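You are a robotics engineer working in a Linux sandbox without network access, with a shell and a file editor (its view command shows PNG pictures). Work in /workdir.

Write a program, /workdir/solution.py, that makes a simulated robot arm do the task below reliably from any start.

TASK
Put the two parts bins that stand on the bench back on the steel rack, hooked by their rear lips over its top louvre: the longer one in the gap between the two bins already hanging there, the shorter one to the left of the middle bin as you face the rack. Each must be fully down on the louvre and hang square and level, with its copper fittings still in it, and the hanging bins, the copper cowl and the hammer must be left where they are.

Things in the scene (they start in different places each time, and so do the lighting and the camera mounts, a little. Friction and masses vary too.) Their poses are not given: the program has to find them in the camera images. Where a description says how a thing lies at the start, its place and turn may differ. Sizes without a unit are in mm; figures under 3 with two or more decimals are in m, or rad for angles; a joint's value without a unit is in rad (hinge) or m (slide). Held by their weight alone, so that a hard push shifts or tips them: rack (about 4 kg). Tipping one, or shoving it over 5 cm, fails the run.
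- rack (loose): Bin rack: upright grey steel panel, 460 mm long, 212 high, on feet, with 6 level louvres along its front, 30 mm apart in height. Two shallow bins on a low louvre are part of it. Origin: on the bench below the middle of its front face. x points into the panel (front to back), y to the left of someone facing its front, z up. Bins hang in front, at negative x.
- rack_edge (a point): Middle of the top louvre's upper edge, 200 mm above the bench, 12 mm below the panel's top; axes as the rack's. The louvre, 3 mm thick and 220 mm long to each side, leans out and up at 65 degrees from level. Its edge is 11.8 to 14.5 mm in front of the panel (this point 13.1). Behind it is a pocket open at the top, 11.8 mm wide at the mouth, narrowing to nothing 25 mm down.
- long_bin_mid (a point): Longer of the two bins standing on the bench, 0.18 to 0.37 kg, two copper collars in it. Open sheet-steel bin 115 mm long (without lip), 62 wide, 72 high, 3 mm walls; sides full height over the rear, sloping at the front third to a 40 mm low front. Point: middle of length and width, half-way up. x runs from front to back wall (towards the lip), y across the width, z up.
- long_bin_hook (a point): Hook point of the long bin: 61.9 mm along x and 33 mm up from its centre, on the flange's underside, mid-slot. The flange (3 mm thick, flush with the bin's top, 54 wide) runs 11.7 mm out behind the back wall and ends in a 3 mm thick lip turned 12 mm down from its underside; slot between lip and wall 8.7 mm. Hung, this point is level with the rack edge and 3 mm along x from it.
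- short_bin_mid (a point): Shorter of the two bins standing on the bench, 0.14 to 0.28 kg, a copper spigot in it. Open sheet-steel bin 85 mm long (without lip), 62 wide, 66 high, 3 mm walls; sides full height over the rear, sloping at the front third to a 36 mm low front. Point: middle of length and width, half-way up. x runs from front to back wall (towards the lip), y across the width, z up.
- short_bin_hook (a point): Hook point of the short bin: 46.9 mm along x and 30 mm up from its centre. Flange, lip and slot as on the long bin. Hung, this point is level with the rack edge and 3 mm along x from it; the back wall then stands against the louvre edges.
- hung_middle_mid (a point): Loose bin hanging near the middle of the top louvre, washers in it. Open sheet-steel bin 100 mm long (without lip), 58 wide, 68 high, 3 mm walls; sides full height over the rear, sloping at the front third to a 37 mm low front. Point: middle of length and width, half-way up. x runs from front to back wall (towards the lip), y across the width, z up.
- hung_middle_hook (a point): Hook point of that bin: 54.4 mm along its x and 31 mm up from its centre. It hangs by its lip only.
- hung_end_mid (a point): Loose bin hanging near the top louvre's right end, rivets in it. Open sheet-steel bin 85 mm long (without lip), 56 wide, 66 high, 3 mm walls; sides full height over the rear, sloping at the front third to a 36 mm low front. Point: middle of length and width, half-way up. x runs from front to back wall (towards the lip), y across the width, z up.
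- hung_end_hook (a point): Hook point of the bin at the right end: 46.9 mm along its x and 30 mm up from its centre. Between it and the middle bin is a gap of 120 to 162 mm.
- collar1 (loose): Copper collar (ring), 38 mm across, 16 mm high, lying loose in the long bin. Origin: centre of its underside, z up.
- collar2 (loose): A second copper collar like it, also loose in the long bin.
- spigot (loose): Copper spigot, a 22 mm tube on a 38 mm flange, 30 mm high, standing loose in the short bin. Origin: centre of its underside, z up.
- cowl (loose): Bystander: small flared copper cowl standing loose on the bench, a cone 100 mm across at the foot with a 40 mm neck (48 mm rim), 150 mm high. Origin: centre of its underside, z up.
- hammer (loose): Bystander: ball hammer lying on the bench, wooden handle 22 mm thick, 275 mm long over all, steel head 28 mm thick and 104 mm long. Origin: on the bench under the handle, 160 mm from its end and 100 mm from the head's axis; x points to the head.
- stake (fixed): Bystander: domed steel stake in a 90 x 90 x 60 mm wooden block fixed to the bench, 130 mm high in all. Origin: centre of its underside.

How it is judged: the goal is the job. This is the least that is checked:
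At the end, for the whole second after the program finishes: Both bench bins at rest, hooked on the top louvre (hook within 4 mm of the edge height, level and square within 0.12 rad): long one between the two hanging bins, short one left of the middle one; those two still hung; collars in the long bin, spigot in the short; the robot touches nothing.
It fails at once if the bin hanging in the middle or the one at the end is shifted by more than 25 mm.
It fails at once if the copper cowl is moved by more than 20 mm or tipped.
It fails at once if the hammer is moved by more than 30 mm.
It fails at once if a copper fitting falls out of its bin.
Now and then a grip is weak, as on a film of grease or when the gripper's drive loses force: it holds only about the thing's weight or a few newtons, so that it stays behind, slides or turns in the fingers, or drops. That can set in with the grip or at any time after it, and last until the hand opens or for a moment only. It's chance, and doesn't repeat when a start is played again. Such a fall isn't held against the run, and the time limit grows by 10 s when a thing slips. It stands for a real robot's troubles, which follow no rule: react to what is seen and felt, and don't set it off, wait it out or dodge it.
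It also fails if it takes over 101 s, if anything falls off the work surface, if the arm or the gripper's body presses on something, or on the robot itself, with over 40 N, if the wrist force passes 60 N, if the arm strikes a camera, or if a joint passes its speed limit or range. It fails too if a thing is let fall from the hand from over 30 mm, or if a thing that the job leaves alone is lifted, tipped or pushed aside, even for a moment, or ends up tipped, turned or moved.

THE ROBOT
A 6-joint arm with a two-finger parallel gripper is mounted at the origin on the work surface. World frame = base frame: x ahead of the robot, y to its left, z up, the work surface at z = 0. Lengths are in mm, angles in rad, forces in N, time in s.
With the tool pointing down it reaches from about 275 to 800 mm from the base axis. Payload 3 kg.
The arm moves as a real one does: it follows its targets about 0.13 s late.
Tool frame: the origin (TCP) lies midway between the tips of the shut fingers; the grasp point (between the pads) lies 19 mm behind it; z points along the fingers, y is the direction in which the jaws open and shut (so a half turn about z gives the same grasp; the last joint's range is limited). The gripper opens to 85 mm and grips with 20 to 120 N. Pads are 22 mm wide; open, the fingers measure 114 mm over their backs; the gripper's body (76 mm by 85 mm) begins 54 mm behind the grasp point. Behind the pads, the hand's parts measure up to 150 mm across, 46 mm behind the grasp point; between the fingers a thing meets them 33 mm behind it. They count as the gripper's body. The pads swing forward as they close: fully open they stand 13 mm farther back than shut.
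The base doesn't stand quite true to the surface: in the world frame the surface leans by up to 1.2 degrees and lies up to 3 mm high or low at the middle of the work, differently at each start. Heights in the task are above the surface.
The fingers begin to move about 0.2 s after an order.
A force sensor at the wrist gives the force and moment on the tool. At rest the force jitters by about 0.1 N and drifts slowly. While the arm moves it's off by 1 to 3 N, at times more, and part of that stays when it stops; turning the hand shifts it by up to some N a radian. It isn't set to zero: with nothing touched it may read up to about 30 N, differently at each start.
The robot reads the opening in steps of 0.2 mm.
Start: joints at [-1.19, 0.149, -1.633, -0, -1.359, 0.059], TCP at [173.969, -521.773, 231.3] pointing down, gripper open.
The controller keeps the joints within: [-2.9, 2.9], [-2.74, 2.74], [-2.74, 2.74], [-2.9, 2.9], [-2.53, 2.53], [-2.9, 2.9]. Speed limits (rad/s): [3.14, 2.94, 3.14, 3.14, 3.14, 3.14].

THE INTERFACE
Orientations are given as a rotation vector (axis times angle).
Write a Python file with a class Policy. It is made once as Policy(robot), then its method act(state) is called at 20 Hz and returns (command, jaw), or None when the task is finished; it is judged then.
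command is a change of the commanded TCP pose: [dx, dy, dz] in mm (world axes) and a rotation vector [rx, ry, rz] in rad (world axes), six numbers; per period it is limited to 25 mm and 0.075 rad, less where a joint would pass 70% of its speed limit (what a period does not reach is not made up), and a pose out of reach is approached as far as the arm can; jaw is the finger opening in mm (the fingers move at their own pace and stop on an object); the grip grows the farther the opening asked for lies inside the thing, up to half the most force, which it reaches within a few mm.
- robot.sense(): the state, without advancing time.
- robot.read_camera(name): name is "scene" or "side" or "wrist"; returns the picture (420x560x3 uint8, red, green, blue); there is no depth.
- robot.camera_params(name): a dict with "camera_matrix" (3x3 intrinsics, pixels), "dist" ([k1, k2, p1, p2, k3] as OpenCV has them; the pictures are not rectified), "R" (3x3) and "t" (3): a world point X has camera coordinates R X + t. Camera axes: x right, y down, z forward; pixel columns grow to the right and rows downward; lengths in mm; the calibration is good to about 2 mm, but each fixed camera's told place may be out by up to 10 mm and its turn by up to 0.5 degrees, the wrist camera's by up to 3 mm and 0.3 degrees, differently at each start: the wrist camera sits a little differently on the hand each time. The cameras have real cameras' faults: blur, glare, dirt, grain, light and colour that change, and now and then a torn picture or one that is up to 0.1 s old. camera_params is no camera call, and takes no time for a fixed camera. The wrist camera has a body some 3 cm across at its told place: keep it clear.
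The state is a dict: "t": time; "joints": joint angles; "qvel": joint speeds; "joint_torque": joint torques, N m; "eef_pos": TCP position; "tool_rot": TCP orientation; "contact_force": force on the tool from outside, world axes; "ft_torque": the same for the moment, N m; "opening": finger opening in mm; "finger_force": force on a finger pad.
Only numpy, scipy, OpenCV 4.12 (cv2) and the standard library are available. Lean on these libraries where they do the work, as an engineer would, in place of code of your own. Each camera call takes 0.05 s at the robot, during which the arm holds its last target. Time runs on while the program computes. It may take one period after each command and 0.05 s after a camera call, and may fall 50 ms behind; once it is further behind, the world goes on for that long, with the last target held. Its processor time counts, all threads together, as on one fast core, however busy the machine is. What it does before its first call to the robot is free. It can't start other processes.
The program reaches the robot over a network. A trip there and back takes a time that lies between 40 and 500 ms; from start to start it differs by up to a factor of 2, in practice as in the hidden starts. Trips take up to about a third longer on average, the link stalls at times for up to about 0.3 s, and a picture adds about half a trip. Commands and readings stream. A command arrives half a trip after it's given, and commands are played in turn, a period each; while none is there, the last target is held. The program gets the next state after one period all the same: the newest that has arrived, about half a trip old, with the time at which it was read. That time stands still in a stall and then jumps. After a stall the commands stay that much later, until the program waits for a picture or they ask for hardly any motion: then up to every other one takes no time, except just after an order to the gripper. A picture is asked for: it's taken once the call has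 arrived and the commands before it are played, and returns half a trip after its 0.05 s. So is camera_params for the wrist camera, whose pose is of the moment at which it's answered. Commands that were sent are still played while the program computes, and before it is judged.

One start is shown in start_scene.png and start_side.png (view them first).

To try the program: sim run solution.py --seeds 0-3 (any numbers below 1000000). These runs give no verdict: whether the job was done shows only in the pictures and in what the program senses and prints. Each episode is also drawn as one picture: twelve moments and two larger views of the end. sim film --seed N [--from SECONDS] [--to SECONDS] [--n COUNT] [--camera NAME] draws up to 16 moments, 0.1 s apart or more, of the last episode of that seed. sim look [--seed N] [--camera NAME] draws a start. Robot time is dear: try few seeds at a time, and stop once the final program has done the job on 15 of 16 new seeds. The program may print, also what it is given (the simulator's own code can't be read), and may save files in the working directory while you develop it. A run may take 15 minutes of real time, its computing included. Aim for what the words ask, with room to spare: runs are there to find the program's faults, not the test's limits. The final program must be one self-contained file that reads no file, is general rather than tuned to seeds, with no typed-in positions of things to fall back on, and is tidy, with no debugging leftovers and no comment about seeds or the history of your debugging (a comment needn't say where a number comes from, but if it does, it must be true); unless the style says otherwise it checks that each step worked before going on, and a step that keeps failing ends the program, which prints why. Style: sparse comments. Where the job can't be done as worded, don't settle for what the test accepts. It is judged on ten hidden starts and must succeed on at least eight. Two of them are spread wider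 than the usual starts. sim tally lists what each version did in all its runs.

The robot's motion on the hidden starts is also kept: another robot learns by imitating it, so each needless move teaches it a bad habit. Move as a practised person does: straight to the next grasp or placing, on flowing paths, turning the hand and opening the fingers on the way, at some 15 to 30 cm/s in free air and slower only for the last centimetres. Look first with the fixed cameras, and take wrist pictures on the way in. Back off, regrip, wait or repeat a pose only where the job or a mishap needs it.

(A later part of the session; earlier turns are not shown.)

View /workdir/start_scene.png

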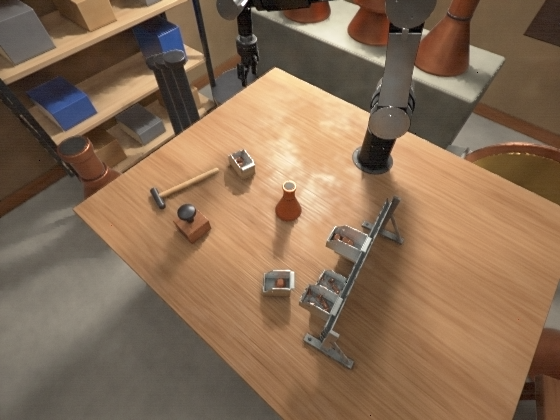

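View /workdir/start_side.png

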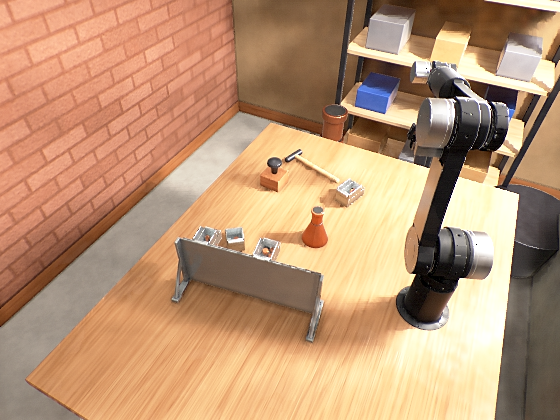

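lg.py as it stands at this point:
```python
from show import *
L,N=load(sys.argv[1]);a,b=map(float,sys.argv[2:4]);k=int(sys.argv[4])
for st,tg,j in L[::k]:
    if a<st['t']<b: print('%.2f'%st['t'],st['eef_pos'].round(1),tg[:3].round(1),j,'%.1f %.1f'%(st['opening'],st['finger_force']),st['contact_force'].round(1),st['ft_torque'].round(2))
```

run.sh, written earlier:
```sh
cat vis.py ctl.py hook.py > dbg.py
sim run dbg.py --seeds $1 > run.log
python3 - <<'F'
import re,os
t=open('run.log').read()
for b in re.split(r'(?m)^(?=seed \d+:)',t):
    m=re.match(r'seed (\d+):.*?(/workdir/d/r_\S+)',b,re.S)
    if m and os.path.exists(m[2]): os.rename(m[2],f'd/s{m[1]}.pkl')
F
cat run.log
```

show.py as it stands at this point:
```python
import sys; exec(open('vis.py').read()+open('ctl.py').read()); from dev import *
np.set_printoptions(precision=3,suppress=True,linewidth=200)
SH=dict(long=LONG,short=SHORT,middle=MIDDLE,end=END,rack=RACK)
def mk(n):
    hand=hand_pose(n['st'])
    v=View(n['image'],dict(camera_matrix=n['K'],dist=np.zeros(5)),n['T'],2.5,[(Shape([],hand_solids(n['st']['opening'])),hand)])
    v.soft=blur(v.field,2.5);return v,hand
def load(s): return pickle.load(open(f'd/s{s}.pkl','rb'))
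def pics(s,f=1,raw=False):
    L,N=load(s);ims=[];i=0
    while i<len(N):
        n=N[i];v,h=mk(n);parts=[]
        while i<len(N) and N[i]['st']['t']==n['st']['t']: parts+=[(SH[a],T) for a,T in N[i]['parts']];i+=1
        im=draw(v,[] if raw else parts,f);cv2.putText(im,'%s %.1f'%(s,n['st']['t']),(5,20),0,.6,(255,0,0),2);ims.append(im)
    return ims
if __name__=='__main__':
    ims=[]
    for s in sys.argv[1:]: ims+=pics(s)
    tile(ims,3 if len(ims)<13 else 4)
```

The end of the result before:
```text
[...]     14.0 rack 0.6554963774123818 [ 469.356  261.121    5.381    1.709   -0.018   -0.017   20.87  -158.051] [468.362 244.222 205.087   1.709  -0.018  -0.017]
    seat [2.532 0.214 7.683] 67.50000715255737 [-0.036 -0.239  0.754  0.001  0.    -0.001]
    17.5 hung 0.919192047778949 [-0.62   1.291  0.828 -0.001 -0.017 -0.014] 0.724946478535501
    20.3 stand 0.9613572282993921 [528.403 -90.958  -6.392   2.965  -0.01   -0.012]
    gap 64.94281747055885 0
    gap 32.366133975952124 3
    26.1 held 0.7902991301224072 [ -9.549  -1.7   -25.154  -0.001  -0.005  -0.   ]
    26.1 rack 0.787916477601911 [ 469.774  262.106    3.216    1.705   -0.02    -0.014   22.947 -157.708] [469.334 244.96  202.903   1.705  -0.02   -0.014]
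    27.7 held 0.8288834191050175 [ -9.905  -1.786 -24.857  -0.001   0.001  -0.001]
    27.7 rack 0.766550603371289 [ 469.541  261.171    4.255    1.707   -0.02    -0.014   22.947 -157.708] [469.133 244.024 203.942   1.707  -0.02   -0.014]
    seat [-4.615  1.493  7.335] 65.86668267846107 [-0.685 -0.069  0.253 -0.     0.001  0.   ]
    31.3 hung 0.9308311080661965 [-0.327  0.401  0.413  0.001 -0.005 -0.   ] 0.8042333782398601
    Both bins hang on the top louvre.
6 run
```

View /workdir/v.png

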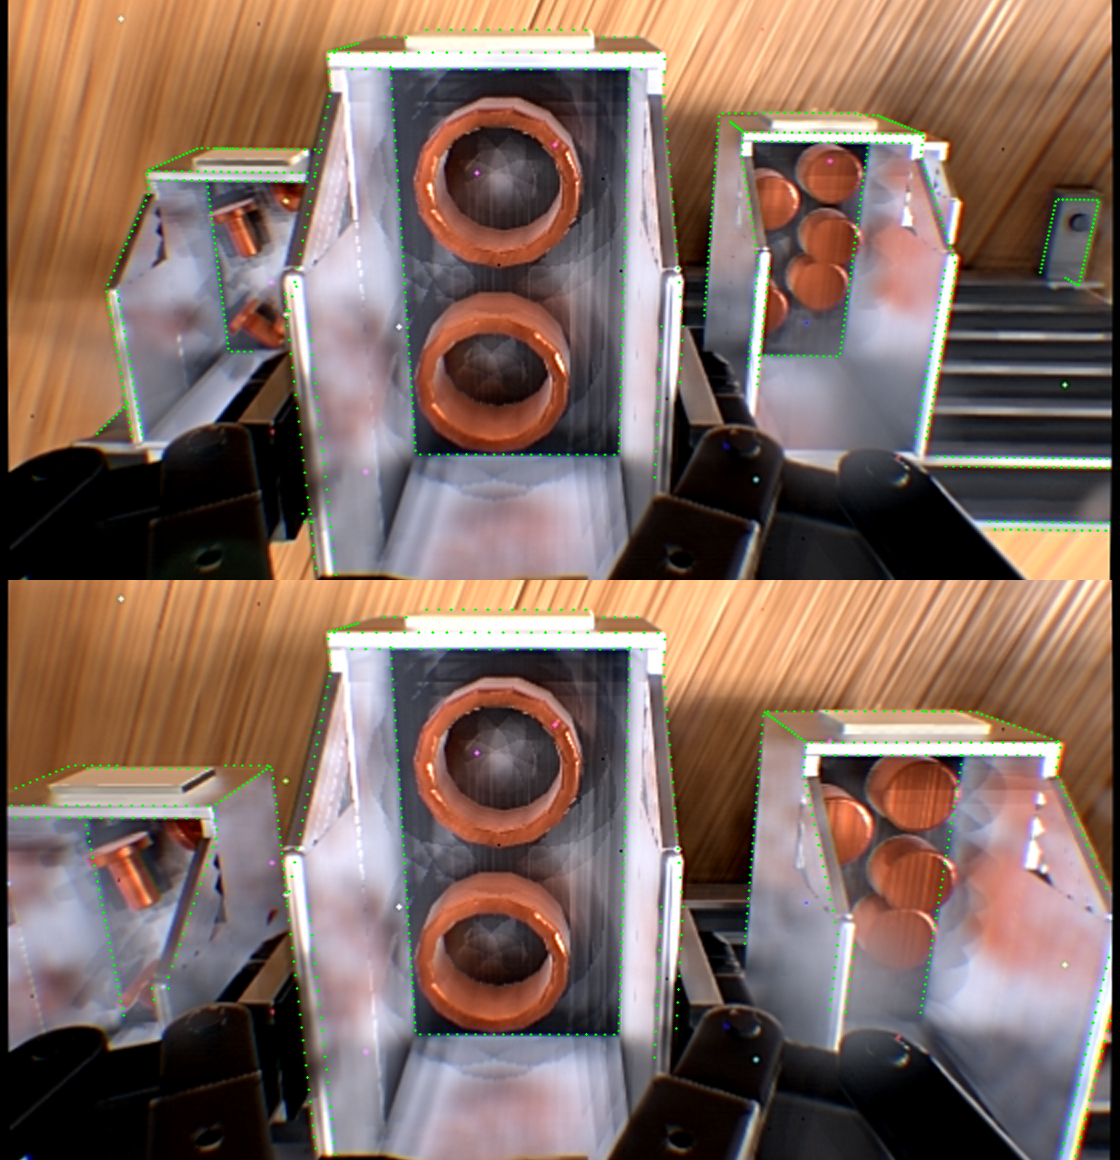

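```bash
cd /workdir; cat > audit.py <<'E'
import sys,pickle,numpy as np
for s in sys.argv[1:]:
    L,N=pickle.load(open(f'd/s{s}.pkl','rb'))
    F=np.array([x[0]['contact_force'] for x in L]);d=F-np.median(F,0);m=np.linalg.norm(d,axis=1)>6
    out=[];i=0
    while i<len(m):
        if m[i]:
            j=i
            while j<len(m) and m[j:j+4].any(): j+=1
            k=i+np.linalg.norm(d[i:j],axis=1).argmax();st=L[k][0]
            out.append('t%.1f z%.0f o%.0f %s'%(st['t'],st['eef_pos'][2],st['opening'],d[k].round().astype(int)));i=j
        i+=1
    print(s,' | '.join(out))
E
python3 audit.py 10 11 12 13 14 15
cat > inj.py <<'E'

_Q=Policy
class Policy(_Q):
    done=set()
    def once(s,k):
        if k in s.done: return False
        s.done=s.done|{k};return True
    def bring(s,shape):
        if shape is LONG and s.once('drop'):
            g=_Q.bring(s,shape)
            for step in g:
                if s.target[2]>200 and not s.empty() and s.state['eef_pos'][2]>DROPZ and s.once('d2'): s.cnt=6
                if getattr(s,'cnt',0)>0: s.cnt-=1; step=(step[0],68)
                yield step
        else: yield from _Q.bring(s,shape)
    def hook_on(s,shape):
        if shape is SHORT and s.once('set'): yield from s.set_down(shape,'TEST set down')
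        yield from _Q.hook_on(s,shape)
    def let_go(s,shape):
        yield from _Q.let_go(s,shape)
        if shape is SHORT and s.once('re'):
            s.bins[shape]=pose(*s.rack[:6])@s.hung.pop(shape); raise Mishap('TEST reseat')
DROPZ=60
E
sed 's/hook.py > dbg.py/hook.py inj.py > dbg.py/' run.sh > runi.sh; bash runi.sh 16-17 | cut -c1-150; python3 audit.py 16 17
```

```text
10 t7.8 z34 o61 [ 1 -2  8] | t16.5 z164 o61 [-6  3 21] | t23.6 z31 o61 [ 6 -7 34] | t30.6 z169 o61 [ -4 -12  26]
11 t7.7 z32 o61 [2 0 9] | t17.1 z158 o61 [-8 -8 28] | t29.0 z159 o61 [-1 -4  9] | t29.5 z157 o61 [ -4 -10  16]
12 t7.0 z33 o61 [3 2 9] | t15.8 z163 o61 [-4 -4 22] | t21.6 z36 o61 [-8  2 59] | t28.8 z162 o61 [-4 -8 20]
13 t7.4 z29 o61 [-2  5 54] | t15.6 z169 o61 [  2 -10  17] | t21.3 z36 o61 [1 0 9] | t29.4 z171 o61 [-5 -3 20]
14 t8.1 z36 o61 [ 4 -2 15] | t16.8 z161 o61 [-5 -1 17] | t22.6 z28 o61 [ 1  1 12] | t29.9 z160 o61 [-4 -7 25]
15 t8.1 z32 o67 [-6 -9  6] | t16.1 z169 o61 [-3  0 17] | t22.3 z23 o61 [-1  0 10] | t30.1 z163 o61 [ -4 -10  25]
seed 16: ran (61.01 s, 10.58 s of it while the program computed)
  peaks (forces smoothed over 0.04 s; joint_speed as a share of its limit): {'wrist_N': 22.28, 'joint_speed': 0.4}
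  printed:
    /workdir/d/r_1799224912198198420.pkl
    5.3 stand 1.0344905787604541 [ 447.393 -222.255    4.767    1.365    0.004   -0.003]
    gap 138.2894515148712 0
    gap 26.21949680383242 0
    10.7 held 0.9401899699281417 [ -6.868   0.893 -28.929  -0.001   0.009   0.001]
    10.7 rack 0.8563077422347016 [ 493.955  333.601    0.349    1.815    0.008    0.003   21.242 -161.632] [497.236 322.591 200.441   1.815   0.008   
    The short bin TEST set down.
    17.7 stand 1.0146036879183138 [ 447.184 -222.447    5.041    1.368    0.004   -0.003]
    gap 138.51169858717583 0
    gap 25.646313241473813 0
    22.9 held 0.9262330549160515 [ -6.538   0.955 -29.839  -0.001   0.008   0.001]
    22.9 rack 0.8490581411925844 [ 494.269  333.497    1.039    1.815    0.007    0.001   21.247 -161.632] [497.24  322.276 201.125   1.815   0.007   
    24.4 held 0.8741113946763102 [ -6.541   0.937 -29.772  -0.002   0.008   0.001]
    24.4 rack 0.796532408394137 [ 494.139  333.109    0.769    1.815    0.007    0.001   21.247 -161.632] [497.11  321.888 200.855   1.815   0.007   0
    seat [-0.484  2.307  9.957] 66.49296998977661 [-0.437 -0.206 -0.11   0.     0.001 -0.001]
    28.0 hung 1.0170370414066114 [-0.328  0.044  0.446  0.001 -0.002 -0.001] 0.7664477324613591
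    The short bin TEST reseat.
    28.9 stand 1.0402033779049735 [394.576 250.228 138.048   1.818  -0.002  -0.002]
    gap 12.943854997008316 0
    gap -5.27186040899673 0
    31.7 held 0.894301542585756 [ -5.672   1.122 -30.858  -0.     -0.009   0.001]
    31.7 rack 0.8643691414394236 [ 494.481  332.682    1.465    1.814    0.007    0.001   21.16  -161.632] [497.411 321.401 201.548   1.814   0.007   
    33.2 held 0.8872100299154548 [ -5.814   1.145 -30.772  -0.002  -0.006   0.001]
    33.2 rack 0.827963388615191 [ 493.715  333.928    0.636    1.816    0.007    0.001   21.16  -161.632] [496.671 322.654 200.719   1.816   0.007   0
    seat [-2.806  1.996  8.413] 66.0907244682312 [-0.732 -0.093  1.625  0.     0.002 -0.   ]
    36.6 hung 1.0077743595982434 [-0.242  0.361 -0.053  0.003 -0.     0.001] 0.7705280226985965
    39.2 stand 0.9628321123870751 [518.02   39.402   0.3     3.058  -0.008   0.013]
    gap 94.36379773289721 0
    gap 26.207777832948864 3
    The long bin slipped out of the fingers.
    47.9 stand 0.3177634601747463 [527.777 -39.54    0.501  -2.824   0.006  -0.004]
    48.9 stand 0.3270585406837679 [528.059 -38.292   0.048  -2.818   0.006  -0.004]
    49.7 stand 0.328159857021463 [528.076 -38.35    0.282  -2.819   0.006  -0.004]
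    The long bin does not stand where it was expected.
    52.7 stand 0.3235838957039676 [528.12  -38.337   0.333  -2.82    0.006  -0.004]
    53.5 stand 0.3221542957532344 [528.155 -38.314   0.063  -2.821   0.006  -0.004]
    54.4 stand 0.3187854971979627 [528.154 -38.323   0.069  -2.82    0.006  -0.004]
    The long bin does not stand where it was expected.
    57.3 stand 0.32398746482688295 [528.158 -38.259   0.222  -2.82    0.006  -0.004]
    58.3 stand 0.31159589516315256 [528.176 -38.28    0.127  -2.82    0.006  -0.004]
    59.1 stand 0.32410628167257377 [528.143 -38.262   0.144  -2.82    0.006  -0.004]
    The long bin does not stand where it was expected.
    Stopped: that was one mishap too many.
seed 17: ran (67.01 s, 13.89 s of it while the program computed)
  peaks (forces smoothed over 0.04 s; joint_speed as a share of its limit): {'wrist_N': 13.65, 'joint_speed': 0.39}
  printed:
    /workdir/d/r_1799224912222842528.pkl
    5.8 stand 0.8733009821540626 [ 399.022 -232.209   -2.967    0.781   -0.011    0.014]
    gap 109.40602834671094 0
    gap 27.05215351913148 3
    The long bin slipped out of the fingers.
    20.8 stand 0.5239191123991026 [496.768 178.776 -11.89    1.823  -0.012  -0.001]
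    The long bin was mistaken for the other one.
    24.2 stand 0.5181024168223295 [501.095 186.652 -27.223   1.812   0.002  -0.004]
    The short bin does not stand where it was expected.
    36.8 stand 0.522594258722758 [518.325 175.356  12.685   0.242   0.004  -0.008]
    42.7 stand 0.5085468997409572 [506.284 178.841  22.374   1.804  -0.005   0.002]
    The short bin does not stand where it was expected.
    57.3 stand 0.5273775616008504 [518.77  175.396  11.626  -2.884  -0.009   0.009]
    60.7 stand 0.5384934102225876 [568.739 209.017  -3.766  -1.306   0.008  -0.01 ]
    gap -34.75908385758794 3
    The short bin stands where the hand has no room.
    64.6 stand 0.4459163093943065 [584.756 151.779 -16.211  -1.319  -0.006   0.005]
    The short bin does not stand where it was expected.
    Stopped: that was one mishap too many.
seed 16 drawn, picture: /workdir/pics/film_44_16.png
seed 17 drawn, picture: /workdir/pics/film_44_17.png
2 run
16 t7.3 z34 o61 [ 3 -1 13] | t19.6 z35 o61 [ 2  0 13] | t26.6 z167 o61 [-5 -5 21] | t30.3 z168 o61 [-2 -7 21] | t35.0 z170 o61 [-1 -6 12] | t40.3 z123 o82 [5 3 2] | t41.2 z36 o61 [ 9  3 20] | t41.7 z39 o61 [ 4  2 -4] | t42.5 z208 o61 [ 5  2 -3]
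17 t7.8 z33 o61 [ 8 -3  5]
```

```bash
cd /workdir; python3 - <<'E'
from show import *
a=pics(16);b=pics(17)
tile([a[-1],b[1],b[2],b[3],b[-2],b[-1]],3)
E
python3 lg.py 12 21 22.3 1; echo;  python3 lg.py 13 6.9 7.9 1; sim film --seed 17 --from 9 --to 13 --n 12;  sim film --seed 16 --from 41.5 --to 45 --n 12
```

View /workdir/v.png

```text
21.06 [553.2  56.5  53.9] [552.1  56.9  35.8] 52.0 81.9 0.0 [ 1.7  6.6 -1. ] [-0.27  0.1   0.2 ]
21.11 [552.9  56.5  48. ] [552.1  56.9  36.5] 52.0 81.9 0.0 [ 1.4  6.1 -0.9] [-0.24  0.11  0.23]
21.15 [552.8  56.5  44. ] [552.1  56.9  37.2] 52.0 81.9 0.0 [ 0.8  6.3 -1.6] [-0.25  0.15  0.23]
21.20 [552.7  56.4  40.3] [552.1  56.9  37.9] 52.0 81.9 0.0 [ 1.3  6.3 -1.4] [-0.28  0.11  0.23]
21.27 [552.5  56.4  37.1] [552.1  56.9  38.6] 52.0 81.9 0.0 [ 1.6  6.1 -1.2] [-0.27  0.09  0.23]
21.32 [552.4  56.4  35.9] [552.1  56.9  39.3] 52.0 81.9 0.0 [ 1.3  6.1 -1.4] [-0.26  0.1   0.23]
21.37 [552.4  56.4  35.7] [552.1  56.9  39.3] 52.0 81.9 0.0 [ 1.6  6.2 -1.2] [-0.27  0.12  0.24]
21.41 [552.4  56.4  35.7] [552.1  56.9  39.3] 52.0 81.9 0.0 [ 1.5  6.3 -1. ] [-0.27  0.12  0.24]
21.46 [552.4  56.4  35.7] [552.1  56.9  39.3] 52.0 81.5 0.0 [ 1.6  6.4 -1. ] [-0.28  0.12  0.24]
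21.52 [552.4  56.4  35.7] [552.1  56.9  39.3] 52.0 74.1 0.0 [ 1.6  6.3 -1. ] [-0.27  0.11  0.23]
21.57 [552.4  56.4  35.7] [552.1  56.9  39.3] 52.0 67.3 0.0 [ 1.7  6.1 -1. ] [-0.26  0.12  0.23]
21.61 [552.4  56.4  35.8] [552.1  56.9  39.6] 52.0 61.4 45.4 [-6.8  8.7 55.5] [0.63 0.53 0.21]
21.66 [552.5  56.3  36.1] [552.1  56.9  40.5] 52.0 61.1 68.4 [2.1 6.6 0.7] [-0.08 -0.04  0.26]
21.71 [552.5  56.2  36.1] [552.1  56.9  42.7] 52.0 61.1 68.3 [1.9 6.6 0.1] [-0.07 -0.14  0.24]
21.77 [552.1  56.2  36.1] [552.1  56.9  46.2] 52.0 61.1 68.4 [2.5 6.1 1.3] [-0.13 -0.32  0.21]
21.82 [551.5  56.1  36.3] [552.1  56.9  51.1] 52.0 61.1 68.0 [ 1.2  6.  -3.8] [-0.31  0.1   0.22]
21.83 [551.4  56.   36.4] [552.   56.9  57.4] 52.0 61.1 68.0 [ 1.3  5.8 -3.8] [-0.27  0.08  0.22]
21.87 [551.1  56.   36.6] [552.   57.2  65.1] 52.0 61.1 68.0 [ 1.1  6.  -4. ] [-0.28  0.14  0.23]
21.97 [551.3  56.   37.8] [551.8  57.9  73.7] 52.0 61.1 68.0 [ 2.   6.6 -3.8] [-0.27  0.1   0.22]
22.02 [551.3  56.   38.6] [551.4  59.3  82.8] 52.0 61.1 68.0 [ 1.8  6.1 -4.1] [-0.3   0.09  0.24]
22.06 [551.   56.   39.6] [550.8  61.5  91.7] 52.0 61.1 68.0 [ 2.   6.6 -4.6] [-0.27  0.09  0.23]
22.11 [550.4  55.9  41.4] [549.9  64.6 100.1] 52.0 61.1 68.0 [ 1.8  6.9 -4.9] [-0.27  0.1   0.24]
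22.17 [549.3  55.7  44.7] [548.8  68.4 108. ] 52.0 61.1 68.0 [ 1.8  6.4 -4.4] [-0.28  0.09  0.26]
22.22 [548.3  55.5  48.9] [547.5  73.1 115.4] 52.0 61.1 68.0 [ 1.2  6.4 -4.5] [-0.27  0.11  0.24]
22.26 [548.   55.5  53.9] [546.   78.5 122.1] 52.0 61.1 68.0 [ 1.7  5.8 -5.1] [-0.28  0.14  0.26]

6.93 [ 438.4 -358.9   33.3] [ 437.8 -358.6   32.3] 52.0 81.9 0.0 [-1.4 10.9  2.3] [ 0.1   0.03 -0.07]
6.97 [ 438.3 -358.8   31.3] [ 437.8 -358.6   33. ] 52.0 81.9 0.0 [-1.4  9.9  2.3] [ 0.11  0.02 -0.06]
7.03 [ 438.3 -358.8   29.9] [ 437.8 -358.6   33. ] 52.0 81.9 0.0 [-0.5  9.8  2.8] [ 0.11  0.03 -0.07]
7.08 [ 438.1 -359.    29.2] [ 437.8 -358.6   33. ] 52.0 81.9 0.0 [-0.5 10.2  2.6] [ 0.11  0.05 -0.09]
7.14 [ 438.1 -359.2   29.2] [ 437.8 -358.6   33. ] 52.0 81.9 0.0 [-0.1 10.2  3. ] [ 0.1   0.01 -0.08]
7.19 [ 438.1 -359.2   29.2] [ 437.8 -358.6   33. ] 52.0 81.9 0.0 [-0.6 10.3  3.1] [ 0.09  0.03 -0.09]
7.24 [ 438.1 -359.2   29.2] [ 437.8 -358.6   33. ] 52.0 81.9 0.0 [-0.5 10.2  3. ] [ 0.1   0.04 -0.1 ]
7.29 [ 438.1 -359.2   29.2] [ 437.8 -358.6   33. ] 52.0 78.5 0.0 [-0.5 10.1  2.8] [ 0.1   0.01 -0.07]
7.34 [ 438.1 -359.2   29.2] [ 437.8 -358.6   33. ] 52.0 71.9 0.0 [-0.4 10.2  3. ] [ 0.11  0.01 -0.08]
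7.37 [ 438.1 -359.2   29.2] [ 437.8 -358.6   33. ] 52.0 68.4 0.7 [-0.7 10.5  4.1] [ 0.17 -0.1  -0.08]
7.42 [ 438.1 -359.2   29.3] [ 437.8 -358.6   33.3] 52.0 61.4 44.3 [-3.2 15.9 55.1] [ 0.83  0.69 -0.  ]
7.49 [ 437.8 -358.9   29.6] [ 437.8 -358.6   34.3] 52.0 61.1 67.2 [-0.3 10.6  1.3] [ 0.05 -0.01 -0.08]
7.54 [ 437.4 -358.7   29.6] [ 437.8 -358.6   36.5] 52.0 61.1 67.4 [-0.4 10.4  2.7] [-0.01 -0.08 -0.08]
7.59 [ 437.1 -358.4   29.7] [ 437.8 -358.6   40.1] 52.0 61.1 67.4 [-0.6 10.1  0.7] [ 0.08  0.02 -0.05]
7.64 [ 437.  -358.3   30.2] [ 437.8 -358.6   45.1] 52.0 61.1 67.4 [-1.   9.9  0.5] [ 0.09  0.02 -0.06]
7.69 [ 437.  -358.4   30.7] [ 437.8 -358.6   51.5] 52.0 61.1 67.4 [-0.9 10.4  0.6] [ 0.1   0.02 -0.07]
7.72 [ 437.1 -358.4   31.2] [ 437.8 -358.6   59.4] 52.0 61.1 67.4 [-0.6 10.6  0.8] [ 0.09  0.01 -0.07]
7.79 [ 437.2 -358.5   31.9] [ 437.8 -358.6   68.7] 52.0 61.1 67.4 [-0.8 10.6  0.8] [ 0.08  0.03 -0.09]
7.84 [ 437.3 -358.6   32.3] [ 437.8 -358.6   79.5] 52.0 61.1 67.4 [-0.5 10.9  0.3] [ 0.08  0.03 -0.09]
7.88 [ 437.3 -358.6   32.6] [ 437.8 -358.6   91.1] 52.0 61.1 67.3 [-1.1 10.6  0.2] [ 0.11  0.02 -0.08]
picture: /workdir/pics/part_0_17.png
picture: /workdir/pics/part_1_16.png
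```

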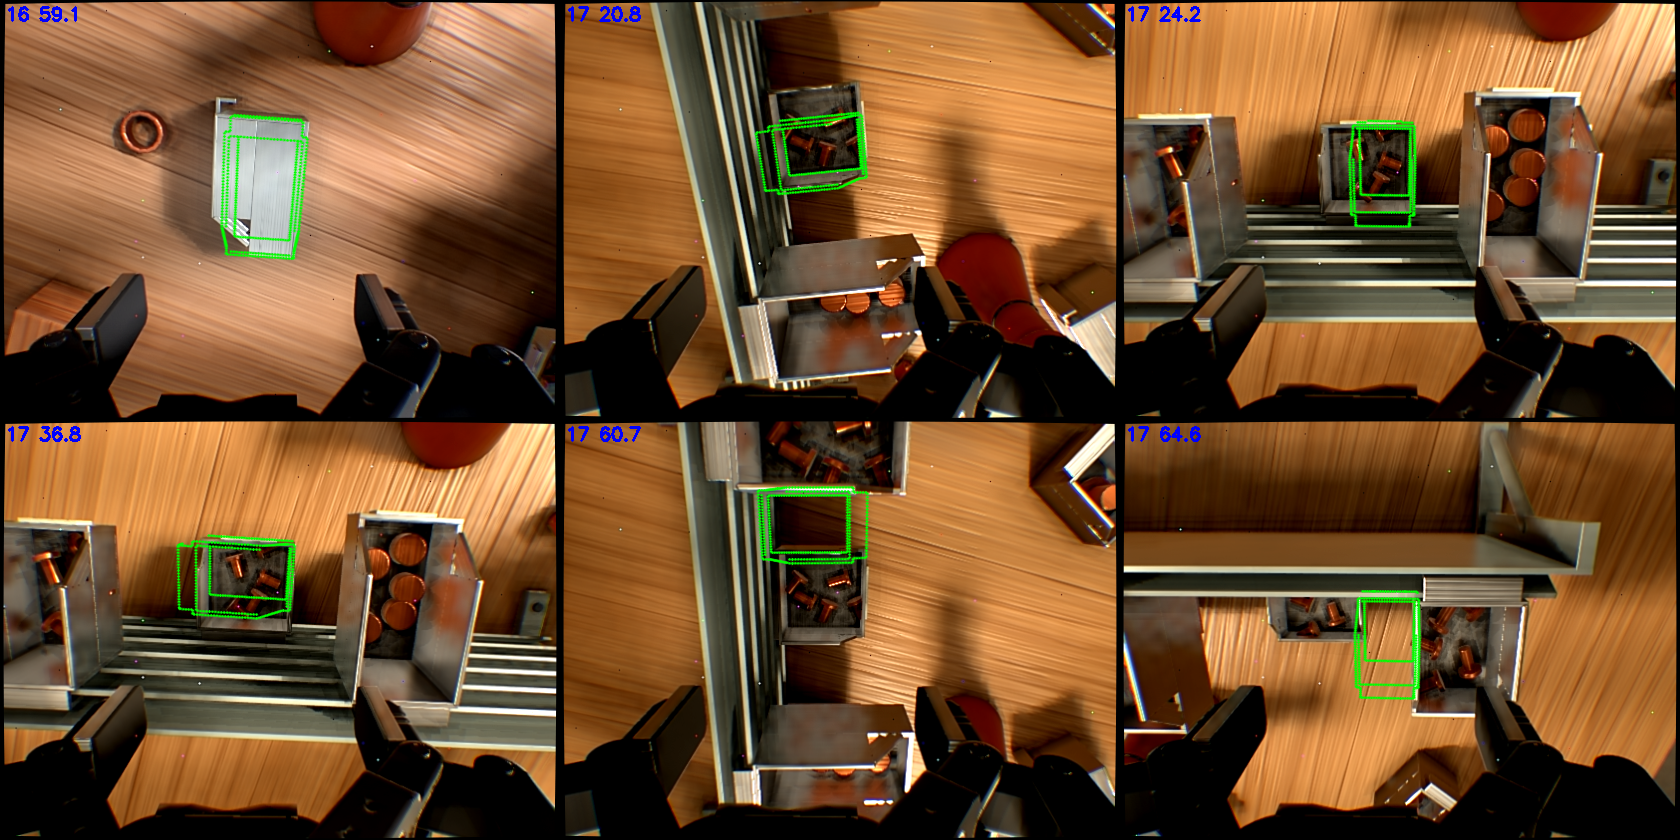

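View /workdir/pics/part_0_17.png

View /workdir/pics/film_44_17.png

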